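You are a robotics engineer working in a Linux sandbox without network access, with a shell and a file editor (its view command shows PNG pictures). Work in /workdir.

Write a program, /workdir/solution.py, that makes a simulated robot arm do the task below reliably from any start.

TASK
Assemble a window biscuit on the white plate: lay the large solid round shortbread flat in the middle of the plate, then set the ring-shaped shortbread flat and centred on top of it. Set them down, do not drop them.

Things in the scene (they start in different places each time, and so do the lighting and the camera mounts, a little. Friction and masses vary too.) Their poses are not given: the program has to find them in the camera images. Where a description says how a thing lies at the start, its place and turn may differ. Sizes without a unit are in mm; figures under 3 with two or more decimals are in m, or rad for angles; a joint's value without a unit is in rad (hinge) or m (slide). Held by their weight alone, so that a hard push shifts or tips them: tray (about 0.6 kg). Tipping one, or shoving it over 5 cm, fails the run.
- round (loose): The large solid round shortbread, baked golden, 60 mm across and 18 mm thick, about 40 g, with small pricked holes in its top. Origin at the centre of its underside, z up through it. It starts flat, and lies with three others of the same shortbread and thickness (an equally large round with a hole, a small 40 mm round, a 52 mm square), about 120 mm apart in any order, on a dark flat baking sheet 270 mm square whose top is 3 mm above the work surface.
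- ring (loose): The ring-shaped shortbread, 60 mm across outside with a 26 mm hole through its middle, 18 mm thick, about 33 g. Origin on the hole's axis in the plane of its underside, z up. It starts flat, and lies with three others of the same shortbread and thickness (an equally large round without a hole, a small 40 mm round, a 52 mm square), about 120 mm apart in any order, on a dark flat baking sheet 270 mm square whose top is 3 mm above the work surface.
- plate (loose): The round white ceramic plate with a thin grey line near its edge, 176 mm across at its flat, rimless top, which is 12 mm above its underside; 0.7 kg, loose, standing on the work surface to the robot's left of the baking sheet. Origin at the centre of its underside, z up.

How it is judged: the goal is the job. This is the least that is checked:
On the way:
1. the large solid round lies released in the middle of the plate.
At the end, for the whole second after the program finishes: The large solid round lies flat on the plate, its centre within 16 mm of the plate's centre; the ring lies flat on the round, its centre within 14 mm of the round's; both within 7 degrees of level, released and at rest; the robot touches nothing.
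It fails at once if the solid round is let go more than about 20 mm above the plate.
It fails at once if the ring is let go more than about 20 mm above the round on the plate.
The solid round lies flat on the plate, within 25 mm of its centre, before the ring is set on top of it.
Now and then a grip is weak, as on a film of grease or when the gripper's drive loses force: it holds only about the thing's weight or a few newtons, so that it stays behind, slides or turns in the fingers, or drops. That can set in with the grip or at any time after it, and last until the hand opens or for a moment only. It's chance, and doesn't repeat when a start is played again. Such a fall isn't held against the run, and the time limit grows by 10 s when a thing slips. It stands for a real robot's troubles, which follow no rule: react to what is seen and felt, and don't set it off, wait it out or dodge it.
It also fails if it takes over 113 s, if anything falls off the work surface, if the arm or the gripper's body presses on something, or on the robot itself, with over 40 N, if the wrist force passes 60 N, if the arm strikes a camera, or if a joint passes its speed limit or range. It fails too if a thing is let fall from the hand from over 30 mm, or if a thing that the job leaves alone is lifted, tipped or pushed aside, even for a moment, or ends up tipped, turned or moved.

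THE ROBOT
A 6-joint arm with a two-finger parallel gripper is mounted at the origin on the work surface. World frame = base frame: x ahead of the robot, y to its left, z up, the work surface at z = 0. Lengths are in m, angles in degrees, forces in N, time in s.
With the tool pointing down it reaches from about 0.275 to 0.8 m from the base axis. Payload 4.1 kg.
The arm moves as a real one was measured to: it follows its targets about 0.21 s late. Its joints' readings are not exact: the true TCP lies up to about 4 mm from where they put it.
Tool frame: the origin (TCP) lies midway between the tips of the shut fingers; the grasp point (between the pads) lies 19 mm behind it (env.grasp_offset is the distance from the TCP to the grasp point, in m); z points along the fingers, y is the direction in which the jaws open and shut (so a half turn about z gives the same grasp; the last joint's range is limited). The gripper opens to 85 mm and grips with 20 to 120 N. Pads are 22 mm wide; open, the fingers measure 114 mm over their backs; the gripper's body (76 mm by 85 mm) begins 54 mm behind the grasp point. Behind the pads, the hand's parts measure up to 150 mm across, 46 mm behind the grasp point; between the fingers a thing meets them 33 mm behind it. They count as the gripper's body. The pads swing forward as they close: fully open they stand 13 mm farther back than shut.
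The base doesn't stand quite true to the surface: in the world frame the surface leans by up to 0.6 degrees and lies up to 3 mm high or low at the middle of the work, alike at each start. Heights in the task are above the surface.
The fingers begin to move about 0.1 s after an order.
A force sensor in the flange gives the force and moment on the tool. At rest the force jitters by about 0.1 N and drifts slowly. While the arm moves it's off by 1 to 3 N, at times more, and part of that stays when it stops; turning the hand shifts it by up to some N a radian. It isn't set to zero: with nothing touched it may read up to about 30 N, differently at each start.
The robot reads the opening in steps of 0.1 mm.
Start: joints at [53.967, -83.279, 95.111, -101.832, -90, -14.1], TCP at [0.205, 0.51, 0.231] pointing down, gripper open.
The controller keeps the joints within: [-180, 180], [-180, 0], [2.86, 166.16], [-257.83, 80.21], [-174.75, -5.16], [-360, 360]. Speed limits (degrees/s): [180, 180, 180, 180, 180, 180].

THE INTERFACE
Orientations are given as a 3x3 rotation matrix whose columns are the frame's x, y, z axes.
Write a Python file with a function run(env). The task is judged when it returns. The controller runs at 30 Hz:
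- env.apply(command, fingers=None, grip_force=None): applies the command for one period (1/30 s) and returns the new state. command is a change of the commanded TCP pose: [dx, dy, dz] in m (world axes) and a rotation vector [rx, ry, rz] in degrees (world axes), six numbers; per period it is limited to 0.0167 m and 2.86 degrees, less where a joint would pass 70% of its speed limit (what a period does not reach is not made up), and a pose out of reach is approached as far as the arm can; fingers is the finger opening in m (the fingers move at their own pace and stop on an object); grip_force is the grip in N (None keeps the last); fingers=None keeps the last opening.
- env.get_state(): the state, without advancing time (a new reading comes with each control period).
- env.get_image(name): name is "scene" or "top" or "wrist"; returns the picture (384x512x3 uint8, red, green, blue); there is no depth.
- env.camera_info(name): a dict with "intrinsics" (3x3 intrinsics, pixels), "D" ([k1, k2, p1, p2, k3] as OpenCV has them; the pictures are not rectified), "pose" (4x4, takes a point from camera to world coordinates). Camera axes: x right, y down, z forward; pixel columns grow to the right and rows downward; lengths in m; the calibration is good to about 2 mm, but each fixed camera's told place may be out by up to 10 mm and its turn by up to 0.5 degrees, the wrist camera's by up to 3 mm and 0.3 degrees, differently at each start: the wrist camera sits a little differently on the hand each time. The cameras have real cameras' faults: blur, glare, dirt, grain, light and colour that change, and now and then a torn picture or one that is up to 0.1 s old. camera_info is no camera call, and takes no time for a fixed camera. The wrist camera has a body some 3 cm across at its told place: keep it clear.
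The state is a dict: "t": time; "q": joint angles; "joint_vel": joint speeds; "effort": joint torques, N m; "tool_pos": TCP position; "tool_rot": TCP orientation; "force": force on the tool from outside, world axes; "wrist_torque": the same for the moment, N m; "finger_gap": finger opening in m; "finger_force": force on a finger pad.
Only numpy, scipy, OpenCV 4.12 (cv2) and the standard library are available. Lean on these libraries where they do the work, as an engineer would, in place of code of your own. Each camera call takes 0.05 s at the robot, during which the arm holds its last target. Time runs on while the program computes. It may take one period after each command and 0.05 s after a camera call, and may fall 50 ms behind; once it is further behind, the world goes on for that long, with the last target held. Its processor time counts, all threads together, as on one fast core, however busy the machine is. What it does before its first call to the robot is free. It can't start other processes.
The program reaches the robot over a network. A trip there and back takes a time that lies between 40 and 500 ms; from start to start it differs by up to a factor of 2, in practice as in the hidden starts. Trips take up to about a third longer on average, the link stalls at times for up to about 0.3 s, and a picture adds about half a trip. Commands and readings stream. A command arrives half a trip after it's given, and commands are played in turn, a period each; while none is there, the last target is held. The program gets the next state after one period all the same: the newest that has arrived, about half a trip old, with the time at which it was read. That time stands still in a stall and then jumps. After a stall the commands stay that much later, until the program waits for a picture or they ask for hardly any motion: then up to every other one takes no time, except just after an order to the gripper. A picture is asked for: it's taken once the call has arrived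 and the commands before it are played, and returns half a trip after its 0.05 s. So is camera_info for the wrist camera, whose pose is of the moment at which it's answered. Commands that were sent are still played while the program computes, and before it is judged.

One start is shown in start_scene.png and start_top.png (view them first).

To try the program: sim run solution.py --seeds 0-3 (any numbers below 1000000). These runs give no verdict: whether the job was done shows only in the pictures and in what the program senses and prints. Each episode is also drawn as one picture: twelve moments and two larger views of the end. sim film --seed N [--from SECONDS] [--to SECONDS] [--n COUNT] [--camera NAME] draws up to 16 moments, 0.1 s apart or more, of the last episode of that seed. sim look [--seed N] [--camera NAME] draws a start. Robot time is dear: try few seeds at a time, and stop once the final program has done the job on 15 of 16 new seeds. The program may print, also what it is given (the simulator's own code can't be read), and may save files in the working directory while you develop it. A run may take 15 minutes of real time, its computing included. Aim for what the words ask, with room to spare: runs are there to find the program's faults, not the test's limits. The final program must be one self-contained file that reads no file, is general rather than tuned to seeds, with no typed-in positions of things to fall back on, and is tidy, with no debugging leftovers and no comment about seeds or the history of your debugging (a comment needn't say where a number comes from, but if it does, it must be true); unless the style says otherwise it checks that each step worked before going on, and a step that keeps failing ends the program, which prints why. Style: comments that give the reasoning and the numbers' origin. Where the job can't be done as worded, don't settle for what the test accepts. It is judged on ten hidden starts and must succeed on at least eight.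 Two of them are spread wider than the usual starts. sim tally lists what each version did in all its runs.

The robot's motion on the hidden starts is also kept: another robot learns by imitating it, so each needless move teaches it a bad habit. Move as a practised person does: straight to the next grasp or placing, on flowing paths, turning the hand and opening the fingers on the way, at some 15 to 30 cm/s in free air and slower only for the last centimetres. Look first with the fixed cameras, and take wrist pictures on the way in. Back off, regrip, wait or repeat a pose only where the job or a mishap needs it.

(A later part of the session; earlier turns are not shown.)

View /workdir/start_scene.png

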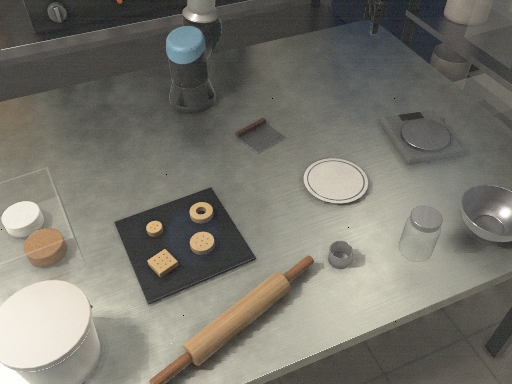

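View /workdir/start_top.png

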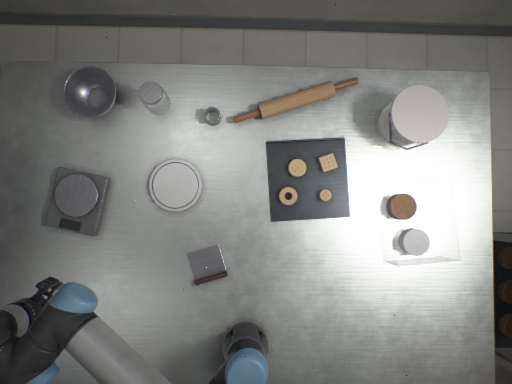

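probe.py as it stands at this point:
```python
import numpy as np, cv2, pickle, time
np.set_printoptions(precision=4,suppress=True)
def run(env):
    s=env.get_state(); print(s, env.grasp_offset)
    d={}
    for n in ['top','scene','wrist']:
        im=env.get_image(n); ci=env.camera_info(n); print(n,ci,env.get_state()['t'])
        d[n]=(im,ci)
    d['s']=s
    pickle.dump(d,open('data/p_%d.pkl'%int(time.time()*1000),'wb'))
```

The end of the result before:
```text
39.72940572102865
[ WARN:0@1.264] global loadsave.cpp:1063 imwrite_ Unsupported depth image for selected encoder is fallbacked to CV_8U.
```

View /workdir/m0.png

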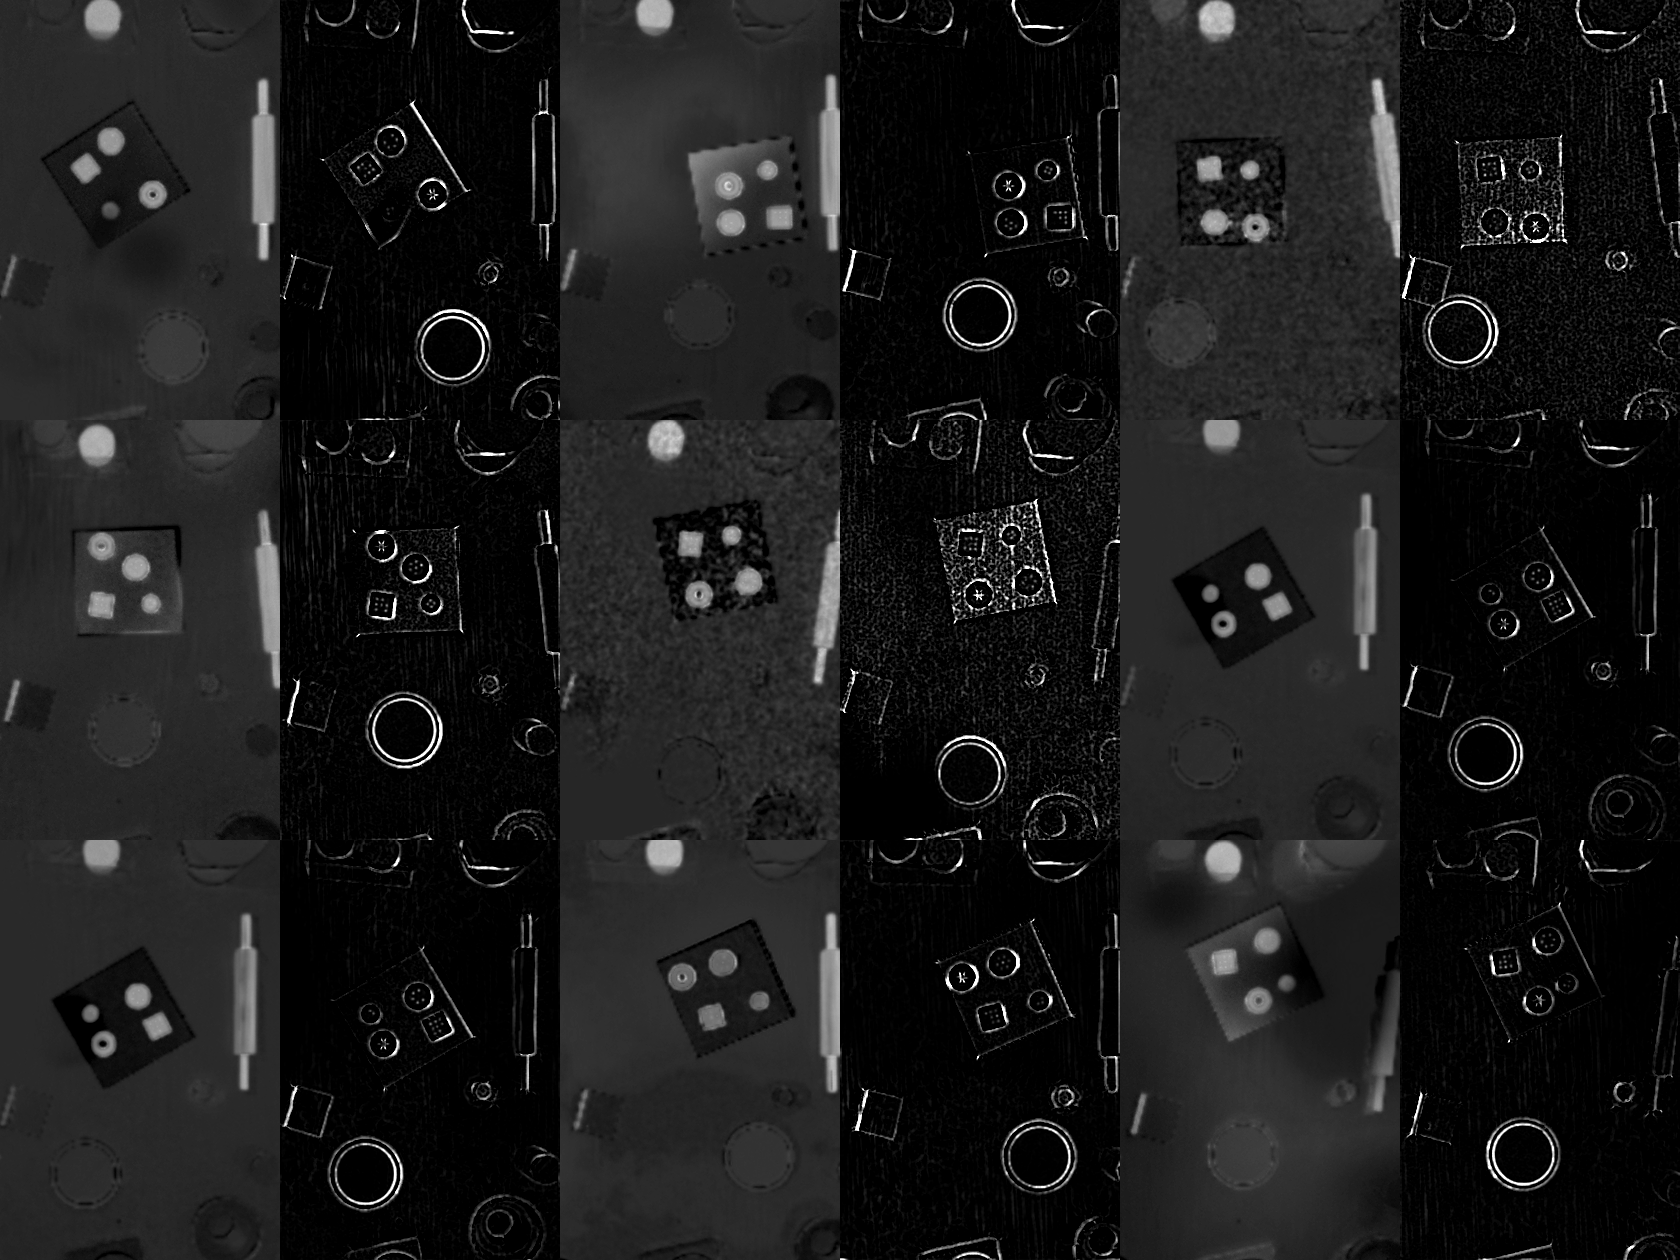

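```bash
cd /workdir; cat >> v0.py <<'E'
def disc(r): 
    n=int(np.ceil(r))+1; y,x=np.mgrid[-n:n+1,-n:n+1]; return np.hypot(x,y)
def cands(v,lo=(.2,-.55),hi=(.9,.5),res=.0025):
    p=v.plan(lo,hi,.02,res); f=p.astype(np.float32)
    g=f[(f.max(2)<245)&(f.min(2)>40)]; f/=np.median(g/g.mean(1,keepdims=True),0)
    y=cv2.GaussianBlur(f[...,0]*.6+f[...,1]*.4-f[...,2],(0,0),1)
    y=cv2.morphologyEx(y,cv2.MORPH_TOPHAT,np.ones((33,33),np.uint8))
    m=ndimage.binary_fill_holes(y>.4*np.percentile(y,99.5)); L,n=ndimage.label(m); out=[]
    lum=f.mean(2)
    for i in range(1,n+1):
        a=(L==i).sum()*res*res
        if not 7e-4<a<4.2e-3: continue
        cy,cx=ndimage.center_of_mass(L==i)
        P=cv2.warpPolar(lum,(72,64),(cx,cy),18,cv2.INTER_LINEAR)
        gr=-np.gradient(cv2.GaussianBlur(P,(5,1),0),axis=1); r=(gr[:,26:].argmax(1)+26)/4*res
        out.append((np.array([lo[0]+cx*res,lo[1]+cy*res]),np.median(r),abs(np.fft.rfft(r)[4])/32,P[:,:8].mean()/P[:,28:36].mean()))
    G=cv2.GaussianBlur(np.log(lum+10),(0,0),.7)
    bh=np.minimum(cv2.morphologyEx(G,cv2.MORPH_BLACKHAT,cv2.getStructuringElement(cv2.MORPH_ELLIPSE,(5,5))),.08)
    d=disc(36); k=np.exp(-.5*(d-.077/res)**2); k/=k.sum(); k2=(d<.068/res)&(d>.05/res); k=k-k2/k2.sum()
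    S=cv2.filter2D(bh,-1,k.astype(np.float32)); _,mx,_,l=cv2.minMaxLoc(S)
    return out,np.array(lo)+np.array(l)*res
E
cat v0.py > probe.py; cat >> probe.py <<'E'
import pickle,time
from scipy.spatial.transform import Rotation as Rot
def run(env):
    log=[];pics=[]; s=env.get_state(); pos=s['tool_pos'].copy()
    def pic(n,tag):
        im=env.get_image(n); st=env.get_state(); ci=env.camera_info(n); pics.append((n,tag,im,ci,st,env.get_state())); return View(im,ci['intrinsics'],ci['D'],ci['pose'])
    def step(d,f=None,g=None):
        nonlocal pos
        pos=pos+d; st=env.apply(np.r_[d,0,0,0],f,g); log.append((pos.copy(),st)); return st
    def go(p,v=.25):
        d=np.array(p)-pos; n=max(1,int(np.linalg.norm(d)/v*30)); w=np.convolve(np.ones(n),np.hanning(14)); w/=w.sum()
        for a in w: step(d*a)
    def hold(n,f=None,g=None):
        for _ in range(n): st=step(np.zeros(3),f,g)
        return st
    v=pic('top','start'); pic('scene','start'); pic('wrist','start')
    b,pl=cands(v); print(b,pl)
    big=[x for x in b if .026<x[1]<.034]
    ring=min(big,key=lambda x:x[3]); rnd=min([x for x in big if x is not ring],key=lambda x:x[2])
    R=s['tool_rot']; ex=R[:2,0]
    for nm,t,zt in (('round',rnd,.012),('ring',ring,.030)):
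        c=t[0]
        go([*c,.09]); hold(6); pic('wrist',nm+'look')
        go([*c,.05]); hold(10); pic('wrist',nm+'low')
        go([*c,.004],.06); hold(5); hold(35,0.,40); pic('wrist',nm+'grasp')
        go([*c,.09]); go([*(pl-.03*ex),.10]); hold(6); pic('wrist',nm+'plook')
        go([*pl,zt+.012]); st=hold(20); f0=st['force'][2]
        for i in range(200):
            st=step(np.array([0,0,-.004/30]))
            if st['force'][2]-f0>4: break
        print(nm,'contact',pos,st['tool_pos'],st['force'][2]-f0,st['finger_gap'],st['finger_force'])
        hold(20); hold(25,.085); go([*pl,.1]); hold(6); pic('wrist',nm+'check')
    pic('top','end');pic('scene','end')
    pickle.dump((log,pics),open('data/q_%d.pkl'%int(time.time()*1000),'wb'))
E
sim run probe.py --seeds 1
```

```text
seed 1: ran (51.88 s, 0.05 s of it while the program computed)
  peaks (forces smoothed over 0.04 s; joint_speed as a share of its limit): {'wrist_N': 39.78, 'joint_speed': 0.19}
  printed:
    [(array([ 0.61880219, -0.10563618]), np.float64(0.03), np.float64(0.00028220005823492223), np.float32(0.30818295)), (array([ 0.51981781, -0.08637146]), np.float64(0.03), np.float64(0.00011672722498516588), np.float32(0.9448737)), (array([0.52319635, 0.00421233]), np.float64(0.02), np.float64(0.0003352090589869813), np.float32(1.3713431)), (array([0.63280987, 0.02358193]), np.float64(0.028125), np.float64(0.003976114795917007), np.float32(0.95375013))] [0.5025 0.225 ]
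    round contact [0.5025 0.225  0.0084] [0.50254929 0.22501167 0.01153844] 5.303165664752421 0.058032 43.11192512512207
    ring contact [0.5025 0.225  0.0268] [0.50261424 0.2250265  0.02993   ] 5.649597352108257 0.058383 43.27830092981458
seed 1 drawn, picture: /workdir/pics/film_3_1.png
1 run
```

View /workdir/pics/film_3_1.png

```bash
cd /workdir; cat > t1.py <<'E'
import pickle,glob,numpy as np,cv2
np.set_printoptions(precision=4,suppress=True,linewidth=200)
log,pics=pickle.load(open(sorted(glob.glob('data/q_*'))[-1],'rb'))
w=[p for p in pics if p[0]=='wrist'][1:]+[p for p in pics if p[1]=='end']
cv2.imwrite('m0.png',np.vstack([np.hstack([p[2][...,::-1] for p in w[i*3:i*3+3]]) for i in range(4)]))
for p in pics:
    if p[0]=='wrist':
        s=p[5];T=np.eye(4);T[:3,:3]=s['tool_rot'];T[:3,3]=s['tool_pos']
        print(p[1],p[4]['t'],p[5]['t'],p[4]['tool_pos']-s['tool_pos'],(np.linalg.inv(T)@p[3]['pose'])[:3].ravel())
try:
    import matplotlib; matplotlib.use('Agg'); import matplotlib.pyplot as P
    t=np.array([s['t'] for _,s in log]);f,a=P.subplots(4,1,figsize=(18,12),sharex=True)
    a[0].plot(t,[c[2] for c,_ in log],t,[s['tool_pos'][2] for _,s in log]);a[1].plot(t,[s['force']-log[0][1]['force'] for _,s in log]);a[2].plot(t,[s['finger_gap'] for _,s in log]);a[3].plot(t,[s['finger_force'] for _,s in log]);P.savefig('m1.png')
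except Exception as e: print(e)
for i,(c,s) in enumerate(log):
    if i%3==0 and s['t']<28: print(i,'%.2f'%s['t'],c,s['tool_pos'],(s['force']-log[0][1]['force']).round(1),'%.4f %.1f'%(s['finger_gap'],s['finger_force']))
E
python3 t1.py
```

View /workdir/m0.png

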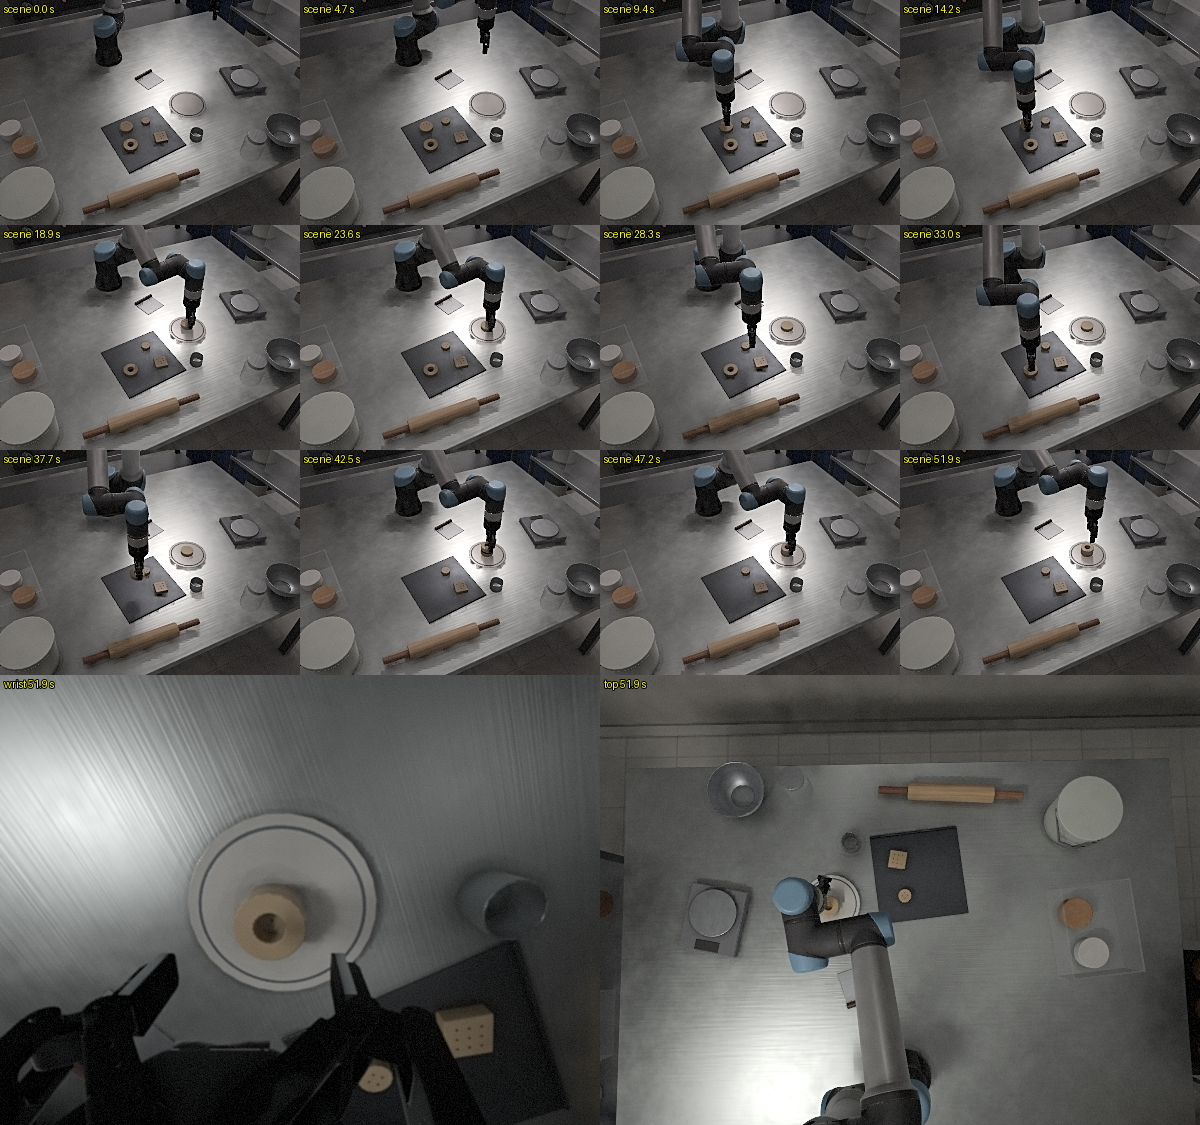

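```text
start 2.1083 2.6333 [0. 0. 0.] [-0.0009 -0.949  -0.3153  0.0799  1.     -0.0008 -0.0005  0.0231  0.0002 -0.3153  0.949  -0.1422]
roundlook 6.8667 7.375 [-0.0001  0.0001  0.    ] [-0.0009 -0.949  -0.3153  0.0799  1.     -0.0008 -0.0005  0.0231  0.0002 -0.3153  0.949  -0.1422]
roundlow 9.1 9.6 [ 0. -0.  0.] [-0.0009 -0.949  -0.3153  0.0799  1.     -0.0008 -0.0005  0.0231  0.0002 -0.3153  0.949  -0.1422]
roundgrasp 12.95 13.45 [ 0. -0.  0.] [-0.0009 -0.949  -0.3153  0.0799  1.     -0.0008 -0.0005  0.0231  0.0002 -0.3153  0.949  -0.1422]
roundplook 16.7917 17.3167 [ 0.     -0.0002 -0.    ] [-0.0009 -0.949  -0.3153  0.0799  1.     -0.0008 -0.0005  0.0231  0.0002 -0.3153  0.949  -0.1422]
roundcheck 25.8917 26.375 [ 0.      0.     -0.0001] [-0.0009 -0.949  -0.3153  0.0799  1.     -0.0008 -0.0005  0.0231  0.0002 -0.3153  0.949  -0.1422]
ringlook 29.2167 29.7167 [-0.0001  0.0001 -0.    ] [-0.0009 -0.949  -0.3153  0.0799  1.     -0.0008 -0.0005  0.0231  0.0002 -0.3153  0.949  -0.1422]
ringlow 31.4833 31.9917 [-0.  0.  0.] [-0.0009 -0.949  -0.3153  0.0799  1.     -0.0008 -0.0005  0.0231  0.0002 -0.3153  0.949  -0.1422]
ringgrasp 35.325 35.8583 [0. 0. 0.] [-0.0009 -0.949  -0.3153  0.0799  1.     -0.0008 -0.0005  0.0231  0.0002 -0.3153  0.949  -0.1422]
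ringplook 39.3583 39.8417 [ 0.0001 -0.0002 -0.    ] [-0.0009 -0.949  -0.3153  0.0799  1.     -0.0008 -0.0005  0.0231  0.0002 -0.3153  0.949  -0.1422]
ringcheck 48.2333 48.7417 [ 0.      0.     -0.0001] [-0.0009 -0.949  -0.3153  0.0799  1.     -0.0008 -0.0005  0.0231  0.0002 -0.3153  0.949  -0.1422]
No module named 'matplotlib'
0 2.72 [0.2054 0.5102 0.2313] [0.2054 0.5102 0.2313] [0. 0. 0.] 0.0854 0.0
3 2.81 [0.206 0.509 0.231] [0.2054 0.5102 0.2313] [ 0.1 -0.1  0.1] 0.0854 0.0
6 2.92 [0.2101 0.5013 0.2292] [0.2054 0.5102 0.2313] [0.2 0.2 0.1] 0.0854 0.0
9 3.02 [0.219  0.4843 0.2252] [0.2054 0.5102 0.2313] [ 0.1  0.1 -0.1] 0.0854 0.0
12 3.12 [0.2303 0.4629 0.2201] [0.2054 0.5102 0.2313] [-0.3 -0.1  0.1] 0.0854 0.0
15 3.22 [0.2418 0.4411 0.2149] [0.2054 0.5102 0.2313] [ 0.1 -0.   0.2] 0.0854 0.0
18 3.32 [0.2533 0.4192 0.2098] [0.2054 0.5102 0.2313] [-0.2  0.1 -0. ] 0.0854 0.0
21 3.40 [0.2648 0.3974 0.2046] [0.2056 0.5098 0.2312] [-0.3  0.2  0.7] 0.0854 0.0
24 3.52 [0.2763 0.3756 0.1994] [0.2075 0.5063 0.2304] [-1.   1.5  0.1] 0.0854 0.0
27 3.62 [0.2879 0.3538 0.1943] [0.2125 0.497  0.2282] [ 0.2  0.3 -1.2] 0.0854 0.0
30 3.71 [0.2994 0.3319 0.1891] [0.218  0.4869 0.2259] [-0.1  1.3 -0.6] 0.0854 0.0
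33 3.83 [0.3109 0.3101 0.1839] [0.2287 0.4673 0.2213] [ 0.2  0.5 -0.9] 0.0854 0.0
36 3.91 [0.3224 0.2883 0.1787] [0.2375 0.4509 0.2174] [-1.4  0.6 -0.1] 0.0854 0.0
39 4.00 [0.3339 0.2665 0.1736] [0.2478 0.4317 0.2129] [-0.4  1.  -0.9] 0.0854 0.0
42 4.12 [0.3454 0.2446 0.1684] [0.2611 0.4067 0.207 ] [ 0.7 -0.1  0.9] 0.0854 0.0
45 4.22 [0.3569 0.2228 0.1632] [0.2735 0.3832 0.2014] [ 0.5 -0.2 -0.8] 0.0854 0.0
48 4.31 [0.3684 0.201  0.1581] [0.2831 0.3651 0.1971] [ 1.5 -0.  -0.6] 0.0854 0.0
51 4.42 [0.3799 0.1792 0.1529] [0.2956 0.3415 0.1915] [ 0.4 -0.5  0.5] 0.0854 0.0
54 4.51 [0.3914 0.1573 0.1477] [0.3061 0.3215 0.1867] [0.  0.8 0.2] 0.0854 0.0
57 4.61 [0.4029 0.1355 0.1426] [0.3176 0.2997 0.1815] [0.8 0.1 0.9] 0.0854 0.0
60 4.71 [0.4144 0.1137 0.1374] [0.3291 0.2779 0.1763] [ 1.3 -1.3 -0.7] 0.0854 0.0
63 4.82 [0.4259 0.0919 0.1322] [0.3415 0.2543 0.1707] [ 0.   0.5 -0.3] 0.0854 0.0
66 4.91 [0.4374 0.07   0.1271] [0.352  0.2344 0.1659] [-0.4 -0.  -0.5] 0.0854 0.0
69 5.02 [0.4489 0.0482 0.1219] [0.3645 0.2108 0.1603] [-0.  -0.3  1.4] 0.0854 0.0
72 5.11 [0.4604 0.0264 0.1167] [0.375  0.1909 0.1555] [0.2 0.5 0.4] 0.0854 0.0
75 5.22 [0.4719 0.0046 0.1115] [0.3875 0.1673 0.15  ] [ 0.2  1.3 -0.2] 0.0854 0.0
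78 5.29 [ 0.4834 -0.0173  0.1064] [0.396  0.1509 0.1461] [-0.9 -0.6 -0.1] 0.0854 0.0
81 5.41 [ 0.4949 -0.0391  0.1012] [0.4094 0.1255 0.1401] [-0.8 -0.5 -1.1] 0.0854 0.0
84 5.51 [ 0.5062 -0.0605  0.0961] [0.4209 0.1037 0.135 ] [0.2 0.4 0.3] 0.0854 0.0
87 5.62 [ 0.5151 -0.0775  0.0921] [0.4333 0.0801 0.1294] [-0.5  1.1 -0.1] 0.0854 0.0
90 5.71 [ 0.5192 -0.0852  0.0903] [0.4439 0.0601 0.1247] [-0.5 -0.1 -1.8] 0.0854 0.0
93 5.83 [ 0.5198 -0.0864  0.09  ] [0.4572 0.0346 0.1187] [-0.3  0.4 -0.1] 0.0854 0.0
96 5.92 [ 0.5198 -0.0864  0.09  ] [0.4678 0.0146 0.1141] [-1.   0.9 -0.6] 0.0854 0.0
99 6.02 [ 0.5198 -0.0864  0.09  ] [ 0.4793 -0.0072  0.1089] [ 0.2  1.4 -0.4] 0.0854 0.0
102 7.45 [ 0.5198 -0.0864  0.0899] [ 0.5198 -0.0864  0.09  ] [0.7 0.5 0.1] 0.0854 0.0
105 7.55 [ 0.5198 -0.0864  0.0863] [ 0.5198 -0.0864  0.09  ] [0.5 0.6 0.1] 0.0854 0.0
108 7.64 [ 0.5198 -0.0864  0.0729] [ 0.5198 -0.0864  0.09  ] [0.4 0.4 0.2] 0.0854 0.0
111 7.75 [ 0.5198 -0.0864  0.0571] [ 0.5198 -0.0864  0.09  ] [0.4 0.2 0.3] 0.0854 0.0
114 7.86 [ 0.5198 -0.0864  0.0505] [ 0.5198 -0.0864  0.09  ] [0.8 0.3 0.1] 0.0854 0.0
117 7.93 [ 0.5198 -0.0864  0.05  ] [ 0.5198 -0.0864  0.09  ] [0.6 0.8 0.3] 0.0854 0.0
120 8.06 [ 0.5198 -0.0864  0.05  ] [ 0.5198 -0.0864  0.09  ] [0.1 0.8 0.6] 0.0854 0.0
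123 8.15 [ 0.5198 -0.0864  0.05  ] [ 0.5199 -0.0864  0.0894] [0.5 0.6 1. ] 0.0854 0.0
126 8.26 [ 0.5198 -0.0864  0.05  ] [ 0.52   -0.0864  0.0846] [-0.4 -0.2  1. ] 0.0854 0.0
129 9.68 [ 0.5198 -0.0864  0.05  ] [ 0.5198 -0.0864  0.05  ] [-0.2  0.3  0.2] 0.0854 0.0
132 9.78 [ 0.5198 -0.0864  0.0492] [ 0.5198 -0.0864  0.05  ] [-0.2  0.4  0.5] 0.0854 0.0
135 9.88 [ 0.5198 -0.0864  0.0461] [ 0.5198 -0.0864  0.05  ] [-0.   0.5  0.6] 0.0854 0.0
138 10.01 [ 0.5198 -0.0864  0.0406] [ 0.5198 -0.0864  0.05  ] [-0.1  0.2  0.3] 0.0854 0.0
141 10.11 [ 0.5198 -0.0864  0.0343] [ 0.5198 -0.0864  0.05  ] [-0.6  0.3  0.9] 0.0854 0.0
144 10.21 [ 0.5198 -0.0864  0.028 ] [ 0.5198 -0.0864  0.05  ] [-0.2  0.5  0.6] 0.0854 0.0
147 10.29 [ 0.5198 -0.0864  0.0218] [ 0.5198 -0.0864  0.05  ] [0.3 0.2 0.4] 0.0854 0.0
150 10.41 [ 0.5198 -0.0864  0.0155] [ 0.5198 -0.0864  0.0496] [0.1 0.3 0.7] 0.0854 0.0
153 10.50 [ 0.5198 -0.0864  0.0096] [ 0.5199 -0.0864  0.0487] [0.3 0.4 0.9] 0.0854 0.0
156 10.62 [ 0.5198 -0.0864  0.0055] [ 0.5199 -0.0864  0.0456] [1.  0.3 0.1] 0.0854 0.0
159 10.69 [ 0.5198 -0.0864  0.0041] [ 0.5199 -0.0864  0.0423] [ 0.1 -0.4  0.2] 0.0854 0.0
162 10.81 [ 0.5198 -0.0864  0.004 ] [ 0.5199 -0.0864  0.0359] [-0.1  0.4  0.1] 0.0854 0.0
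165 10.89 [ 0.5198 -0.0864  0.004 ] [ 0.5199 -0.0864  0.031 ] [0.4 0.5 0.1] 0.0854 0.0
168 11.02 [ 0.5198 -0.0864  0.004 ] [ 0.5199 -0.0864  0.0233] [0.2 0.2 0.4] 0.0854 0.0
171 11.10 [ 0.5198 -0.0864  0.004 ] [ 0.5199 -0.0864  0.0182] [-0.2  0.1  0.3] 0.0854 0.0
174 11.20 [ 0.5198 -0.0864  0.004 ] [ 0.5199 -0.0864  0.0125] [ 0.  -0.   0.5] 0.0854 0.0
177 11.31 [ 0.5198 -0.0864  0.004 ] [ 0.5198 -0.0864  0.0079] [ 0.   0.3 -0.1] 0.0854 0.0
180 11.42 [ 0.5198 -0.0864  0.004 ] [ 0.5198 -0.0864  0.0055] [ 0.5  0.1 -0. ] 0.0854 0.0
183 11.51 [ 0.5198 -0.0864  0.004 ] [ 0.5198 -0.0864  0.0047] [ 0.7 -0.3  0.1] 0.0854 0.0
186 11.58 [ 0.5198 -0.0864  0.004 ] [ 0.5198 -0.0864  0.0043] [ 1.  -0.1  0.3] 0.0848 0.0
189 11.66 [ 0.5198 -0.0864  0.004 ] [ 0.5198 -0.0864  0.0042] [ 0.6 -0.2  0.5] 0.0755 0.0
192 11.76 [ 0.5198 -0.0864  0.004 ] [ 0.5198 -0.0864  0.0041] [ 0.7 -0.   0.3] 0.0614 0.1
195 11.90 [ 0.5198 -0.0864  0.004 ] [ 0.5202 -0.0865  0.0045] [-0.8  0.5  8.3] 0.0580 40.9
198 12.00 [ 0.5198 -0.0864  0.004 ] [ 0.5202 -0.0865  0.0045] [-0.5 -0.2  8.1] 0.0580 40.9
201 12.11 [ 0.5198 -0.0864  0.004 ] [ 0.5202 -0.0865  0.0045] [-1.  -0.1  8.4] 0.0580 40.9
204 13.52 [ 0.5198 -0.0864  0.0041] [ 0.5202 -0.0865  0.0045] [-0.9  0.7  8.8] 0.0580 40.9
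207 13.62 [ 0.5198 -0.0864  0.0072] [ 0.5202 -0.0865  0.0045] [-0.3  0.4  8.6] 0.0580 40.9
210 13.73 [ 0.5198 -0.0864  0.0201] [ 0.5202 -0.0865  0.0045] [-0.8  0.3  8.6] 0.0580 40.9
213 13.83 [ 0.5198 -0.0864  0.0428] [ 0.5202 -0.0865  0.0045] [-0.6 -0.   8.5] 0.0580 40.9
216 13.88 [ 0.5198 -0.0864  0.0671] [ 0.5202 -0.0865  0.0045] [-0.6 -0.   8.7] 0.0580 40.9
219 14.02 [ 0.5198 -0.0864  0.0838] [ 0.5202 -0.0865  0.0045] [-0.7  0.2  8.2] 0.0580 40.9
222 14.13 [ 0.5198 -0.0864  0.0896] [ 0.5201 -0.0865  0.0046] [ 0.9 -0.3  3.8] 0.0580 41.9
225 14.20 [ 0.5198 -0.0864  0.09  ] [ 0.5198 -0.0864  0.005 ] [ 0.6  0.  -0.6] 0.0580 42.8
228 14.32 [ 0.5198 -0.0859  0.09  ] [ 0.5196 -0.0863  0.0109] [-0.3  0.2 -1.8] 0.0580 42.8
231 14.40 [ 0.5192 -0.0803  0.0902] [ 0.5198 -0.0864  0.0207] [ 0.   0.5 -0.9] 0.0580 42.8
234 14.53 [ 0.5176 -0.0642  0.0908] [ 0.5201 -0.0865  0.0426] [-0.5  1.  -1.2] 0.0580 42.8
237 14.61 [ 0.5152 -0.0405  0.0916] [ 0.5204 -0.0866  0.0589] [ 0.6  0.5 -0.1] 0.0580 42.8
240 14.72 [ 0.5127 -0.0155  0.0925] [ 0.5204 -0.0866  0.0764] [ 0.  -0.1  0.3] 0.0580 42.8
243 14.83 [0.5102 0.0095 0.0934] [ 0.5202 -0.0865  0.0847] [ 0.4  0.5 -0.1] 0.0580 42.8
246 14.93 [0.5077 0.0346 0.0943] [ 0.52   -0.0863  0.0877] [-0.3  0.  -0.4] 0.0580 42.8
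249 15.02 [0.5051 0.0596 0.0951] [ 0.5198 -0.0852  0.089 ] [ 0.1 -1.6 -0.5] 0.0580 42.8
252 15.07 [0.5026 0.0846 0.096 ] [ 0.5195 -0.0827  0.0895] [ 0.7 -1.1 -0.4] 0.0580 42.8
255 15.21 [0.5001 0.1096 0.0969] [ 0.5181 -0.0679  0.0904] [-0.4 -1.7 -1.7] 0.0580 42.8
258 15.33 [0.4976 0.1346 0.0978] [ 0.516  -0.0436  0.0914] [ 0.3 -1.2 -1.1] 0.0580 42.8
261 15.43 [0.4951 0.1596 0.0987] [ 0.514  -0.0226  0.0922] [ 0.6 -1.5  0.9] 0.0580 42.8
264 15.52 [0.4929 0.1815 0.0994] [ 0.512  -0.0005  0.093 ] [-0.2  0.7 -0.1] 0.0580 42.8
267 15.62 [0.4916 0.194  0.0999] [0.5093 0.0262 0.0939] [-0.8 -0.1 -0.9] 0.0580 42.8
270 15.72 [0.4913 0.1971 0.1   ] [0.5069 0.0511 0.0948] [-0.2  0.  -1.4] 0.0580 42.8
273 15.80 [0.4913 0.1972 0.1   ] [0.505  0.0698 0.0955] [ 0.5 -0.2 -1.7] 0.0580 42.8
276 15.93 [0.4913 0.1972 0.1   ] [0.5019 0.101  0.0966] [ 0.5  0.3 -0.2] 0.0580 42.8
279 17.34 [0.4913 0.1972 0.1   ] [0.4913 0.1972 0.1   ] [-0.3 -0.1 -0.6] 0.0580 42.8
282 17.45 [0.4915 0.1977 0.0986] [0.4913 0.1972 0.1   ] [-0.3  0.3  0. ] 0.0580 42.8
285 17.56 [0.4928 0.201  0.0897] [0.4913 0.1972 0.1   ] [-0.4 -0.2 -0.3] 0.0580 42.8
288 17.62 [0.4957 0.2082 0.07  ] [0.4913 0.1972 0.1   ] [-0.4  0.1 -0.1] 0.0580 42.8
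291 17.76 [0.4992 0.2168 0.0465] [0.4913 0.1972 0.1   ] [-0.   0.1 -0.3] 0.0580 42.8
294 17.85 [0.5016 0.2228 0.0301] [0.4913 0.1972 0.1   ] [-0.   0.  -0.1] 0.0580 42.8
297 17.94 [0.5024 0.2248 0.0244] [0.4913 0.1972 0.0999] [-0.2 -0.1  0.1] 0.0580 42.8
300 18.01 [0.5025 0.225  0.024 ] [0.4913 0.1972 0.0998] [-0.2  0.1 -0.1] 0.0580 42.8
303 18.16 [0.5025 0.225  0.024 ] [0.4922 0.199  0.0952] [ 0.  -0.7  1. ] 0.0580 42.8
306 18.24 [0.5025 0.225  0.024 ] [0.4937 0.2022 0.0865] [0.7 0.3 1.6] 0.0580 42.8
309 18.35 [0.5025 0.225  0.024 ] [0.4967 0.209  0.0681] [0.7 0.6 0.3] 0.0580 42.8
312 18.44 [0.5025 0.225  0.024 ] [0.4991 0.2151 0.0511] [-0.1  0.7  0.1] 0.0580 42.8
315 18.55 [0.5025 0.225  0.024 ] [0.5008 0.2205 0.0361] [-0.1  0.3 -0.6] 0.0580 42.8
318 18.65 [0.5025 0.225  0.024 ] [0.5017 0.223  0.029 ] [ 0.5  0.3 -0.9] 0.0580 42.8
321 18.73 [0.5025 0.225  0.0239] [0.502  0.224  0.0265] [ 0.4 -0.6 -0.6] 0.0580 42.8
324 18.84 [0.5025 0.225  0.0235] [0.5023 0.2247 0.0248] [ 0.2  0.1 -0.5] 0.0580 42.8
327 18.94 [0.5025 0.225  0.0231] [0.5024 0.2249 0.0243] [ 0.3 -0.7 -0.3] 0.0580 42.8
330 19.06 [0.5025 0.225  0.0227] [0.5024 0.225  0.0241] [ 0.3 -0.4 -0.4] 0.0580 42.8
333 19.15 [0.5025 0.225  0.0223] [0.5025 0.225  0.024 ] [ 0.4 -0.8 -0.5] 0.0580 42.8
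336 19.25 [0.5025 0.225  0.0219] [0.5025 0.225  0.024 ] [ 0.4 -0.9  0.3] 0.0580 42.8
339 19.33 [0.5025 0.225  0.0215] [0.5025 0.225  0.0239] [ 0.2 -0.7 -0.1] 0.0580 42.8
342 19.45 [0.5025 0.225  0.0211] [0.5025 0.225  0.0237] [ 0.5 -1.2 -0.1] 0.0580 42.8
345 19.53 [0.5025 0.225  0.0207] [0.5025 0.225  0.0234] [ 0.7 -0.9 -0.3] 0.0580 42.8
348 19.65 [0.5025 0.225  0.0203] [0.5025 0.225  0.0231] [ 0.4 -0.6 -0.3] 0.0580 42.8
351 19.76 [0.5025 0.225  0.0199] [0.5025 0.225  0.0227] [ 0.2 -0.5 -0.4] 0.0580 42.8
354 19.83 [0.5025 0.225  0.0195] [0.5025 0.225  0.0224] [ 0.1 -0.7 -0.8] 0.0580 42.8
357 19.91 [0.5025 0.225  0.0191] [0.5025 0.225  0.0221] [ 0.2 -0.9 -0.6] 0.0580 42.8
360 20.05 [0.5025 0.225  0.0187] [0.5025 0.225  0.0216] [-0.2 -0.5 -0.5] 0.0580 42.8
363 20.10 [0.5025 0.225  0.0183] [0.5025 0.225  0.0214] [-0.  -0.4 -1. ] 0.0580 42.8
366 20.24 [0.5025 0.225  0.0179] [0.5025 0.225  0.0208] [-0.1 -0.6 -0.7] 0.0580 42.8
369 20.35 [0.5025 0.225  0.0175] [0.5025 0.225  0.0204] [ 0.2 -0.5 -0.7] 0.0580 42.8
372 20.45 [0.5025 0.225  0.0171] [0.5025 0.225  0.02  ] [ 0.5 -0.1 -1. ] 0.0580 42.8
375 20.53 [0.5025 0.225  0.0167] [0.5025 0.225  0.0196] [ 0.2 -0.4 -0.5] 0.0580 42.8
378 20.65 [0.5025 0.225  0.0163] [0.5025 0.225  0.0192] [ 0.3 -0.6 -0.6] 0.0580 42.8
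381 20.75 [0.5025 0.225  0.0159] [0.5025 0.225  0.0188] [ 0.1 -0.8 -0.3] 0.0580 42.8
384 20.82 [0.5025 0.225  0.0155] [0.5025 0.225  0.0185] [ 0.1 -0.8 -0.2] 0.0580 42.8
387 20.96 [0.5025 0.225  0.0151] [0.5025 0.225  0.0179] [ 0.1 -0.3 -0.6] 0.0580 42.8
390 21.04 [0.5025 0.225  0.0147] [0.5025 0.225  0.0176] [-0.3 -0.5  0. ] 0.0580 42.8
393 21.14 [0.5025 0.225  0.0143] [0.5025 0.225  0.0172] [ 0.2 -0.8 -0.5] 0.0580 42.8
396 21.25 [0.5025 0.225  0.0139] [0.5025 0.225  0.0168] [ 0.7 -0.5 -0.5] 0.0580 42.8
399 21.35 [0.5025 0.225  0.0135] [0.5025 0.225  0.0164] [ 0.1 -0.1 -0.4] 0.0580 42.8
402 21.42 [0.5025 0.225  0.0131] [0.5025 0.225  0.0161] [ 0.5 -0.2  0.1] 0.0580 42.8
405 21.52 [0.5025 0.225  0.0127] [0.5025 0.225  0.0157] [ 0.2 -0.1 -0.1] 0.0580 42.8
408 21.66 [0.5025 0.225  0.0123] [0.5025 0.225  0.0152] [ 0.2 -0.  -0.1] 0.0580 42.8
411 21.75 [0.5025 0.225  0.0119] [0.5025 0.225  0.0148] [ 0.3 -0.1  0. ] 0.0580 42.8
414 21.86 [0.5025 0.225  0.0115] [0.5025 0.225  0.0144] [0.1 0.4 0.3] 0.0580 42.8
417 21.94 [0.5025 0.225  0.0111] [0.5025 0.225  0.014 ] [ 0.1 -0.3 -0.1] 0.0580 42.8
420 22.02 [0.5025 0.225  0.0107] [0.5025 0.225  0.0137] [-0.1  0.1 -0.5] 0.0580 42.8
423 22.13 [0.5025 0.225  0.0103] [0.5025 0.225  0.0133] [ 0.4  0.3 -0.4] 0.0580 42.8
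426 22.25 [0.5025 0.225  0.0099] [0.5025 0.225  0.0128] [ 0.5  0.1 -0.2] 0.0580 42.8
429 22.34 [0.5025 0.225  0.0095] [0.5025 0.225  0.0124] [ 0.3  0.1 -0. ] 0.0580 42.8
432 22.45 [0.5025 0.225  0.0091] [0.5025 0.225  0.012 ] [ 0.2 -0.1 -0.4] 0.0580 42.8
435 22.56 [0.5025 0.225  0.0087] [0.5025 0.225  0.0116] [-0.1 -0.5  3.1] 0.0580 42.9
438 22.62 [0.5025 0.225  0.0084] [0.5026 0.225  0.0115] [-1.4 -0.2  6.3] 0.0580 43.3
441 22.76 [0.5025 0.225  0.0084] [0.5029 0.2251 0.0114] [-1.9 -0.4 12.8] 0.0580 43.9
444 22.84 [0.5025 0.225  0.0084] [0.5031 0.2251 0.0113] [-2.4 -0.  17. ] 0.0580 44.3
447 22.95 [0.5025 0.225  0.0084] [0.5034 0.2252 0.0112] [-3.   0.1 22.3] 0.0580 44.7
450 23.05 [0.5025 0.225  0.0084] [0.5036 0.2253 0.0111] [-4.3  0.2 26.5] 0.0580 45.1
453 23.12 [0.5025 0.225  0.0084] [0.5037 0.2253 0.0111] [-4.9 -0.3 30.5] 0.0580 45.5
456 23.25 [0.5025 0.225  0.0084] [0.504  0.2254 0.011 ] [-5.5 -0.8 36.2] 0.0580 46.0
459 23.35 [0.5025 0.225  0.0084] [0.5042 0.2254 0.011 ] [-5.9 -0.7 38.3] 0.0580 46.2
462 23.45 [0.5025 0.225  0.0084] [0.5042 0.2254 0.0109] [-5.9 -0.3 39.1] 0.0580 46.2
465 23.52 [0.5025 0.225  0.0084] [0.5043 0.2254 0.0109] [-6.2 -0.7 39.7] 0.0580 46.3
468 23.61 [0.5025 0.225  0.0084] [0.5043 0.2254 0.0109] [-6.2 -0.7 39.5] 0.0580 46.3
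471 23.70 [0.5025 0.225  0.0084] [0.5043 0.2254 0.0109] [-6.4 -0.5 39.5] 0.0580 46.3
474 23.84 [0.5025 0.225  0.0084] [0.5043 0.2254 0.0109] [-6.4 -0.9 39.7] 0.0580 46.3
477 23.94 [0.5025 0.225  0.0084] [0.5033 0.2252 0.0098] [ 0.5  0.3 -0.4] 0.0639 0.0
480 24.05 [0.5025 0.225  0.0084] [0.5025 0.225  0.0085] [-0.   0.3 -0. ] 0.0786 0.0
483 24.15 [0.5025 0.225  0.0084] [0.5025 0.225  0.0084] [ 0.2  0.2 -0.1] 0.0849 0.0
486 24.25 [0.5025 0.225  0.0099] [0.5025 0.225  0.0084] [0.2 0.4 0.2] 0.0849 0.0
489 24.32 [0.5025 0.225  0.0196] [0.5025 0.225  0.0084] [0.2 0.9 0.5] 0.0849 0.0
492 24.45 [0.5025 0.225  0.0409] [0.5025 0.225  0.0084] [-0.   0.4  0.3] 0.0849 0.0
495 24.51 [0.5025 0.225  0.0675] [0.5025 0.225  0.0084] [0.3 0.5 0.1] 0.0849 0.0
498 24.63 [0.5025 0.225  0.0888] [0.5025 0.225  0.0084] [0.2 0.5 0.4] 0.0849 0.0
501 24.73 [0.5025 0.225  0.0985] [0.5025 0.225  0.0084] [0.1 0.4 0.3] 0.0849 0.0
504 24.83 [0.5025 0.225  0.1   ] [0.5024 0.225  0.0086] [-0.1  0.4 -0.3] 0.0849 0.0
507 24.93 [0.5025 0.225  0.1   ] [0.5023 0.225  0.0113] [ 0.6  0.5 -1.3] 0.0849 0.0
510 25.04 [0.5025 0.225  0.1   ] [0.5023 0.2249 0.0218] [ 0.2 -0.  -1.1] 0.0849 0.0
513 26.44 [0.5025 0.2249 0.1   ] [0.5025 0.225  0.1   ] [ 0.7  0.2 -0.4] 0.0849 0.0
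516 26.53 [0.5035 0.2221 0.0999] [0.5025 0.225  0.1   ] [ 0.2  0.1 -0.5] 0.0849 0.0
519 26.63 [0.5077 0.2102 0.0996] [0.5025 0.225  0.1   ] [ 0.3  0.4 -0.4] 0.0849 0.0
522 26.73 [0.515  0.1895 0.0989] [0.5025 0.225  0.1   ] [ 0.5  0.3 -0.3] 0.0849 0.0
525 26.81 [0.5233 0.166  0.0982] [0.5025 0.225  0.1   ] [ 0.9  0.1 -0.2] 0.0849 0.0
528 26.94 [0.5316 0.1423 0.0975] [0.5025 0.225  0.1   ] [ 0.4  0.4 -0.6] 0.0849 0.0
531 27.02 [0.5399 0.1187 0.0968] [0.5025 0.2249 0.1   ] [ 0.8  0.4 -0.5] 0.0849 0.0
534 27.12 [0.5482 0.0951 0.0961] [0.5029 0.2239 0.1   ] [ 0.2 -0.1 -0. ] 0.0849 0.0
537 27.23 [0.5565 0.0715 0.0954] [0.5041 0.2205 0.0999] [0.1 1.  0.1] 0.0849 0.0
540 27.33 [0.5648 0.0479 0.0946] [0.5072 0.2118 0.0996] [0.1 1.2 0.1] 0.0849 0.0
543 27.43 [0.5731 0.0243 0.0939] [0.513  0.1961 0.0991] [-0.6  1.  -0.3] 0.0849 0.0
546 27.52 [0.5814 0.0006 0.0932] [0.5196 0.1778 0.0986] [-0.2 -0.1  0.5] 0.0849 0.0
549 27.63 [ 0.5897 -0.023   0.0925] [0.5282 0.1539 0.0979] [ 0.5  0.2 -0.8] 0.0849 0.0
552 27.71 [ 0.598  -0.0466  0.0918] [0.5344 0.1366 0.0973] [0.2 0.7 0.5] 0.0849 0.0
555 27.84 [ 0.6063 -0.0701  0.0911] [0.5454 0.1055 0.0964] [-0.1  0.9  0.5] 0.0849 0.0
558 27.93 [ 0.6136 -0.0909  0.0904] [0.5523 0.0859 0.0958] [-0.9  0.2  0.8] 0.0849 0.0
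```

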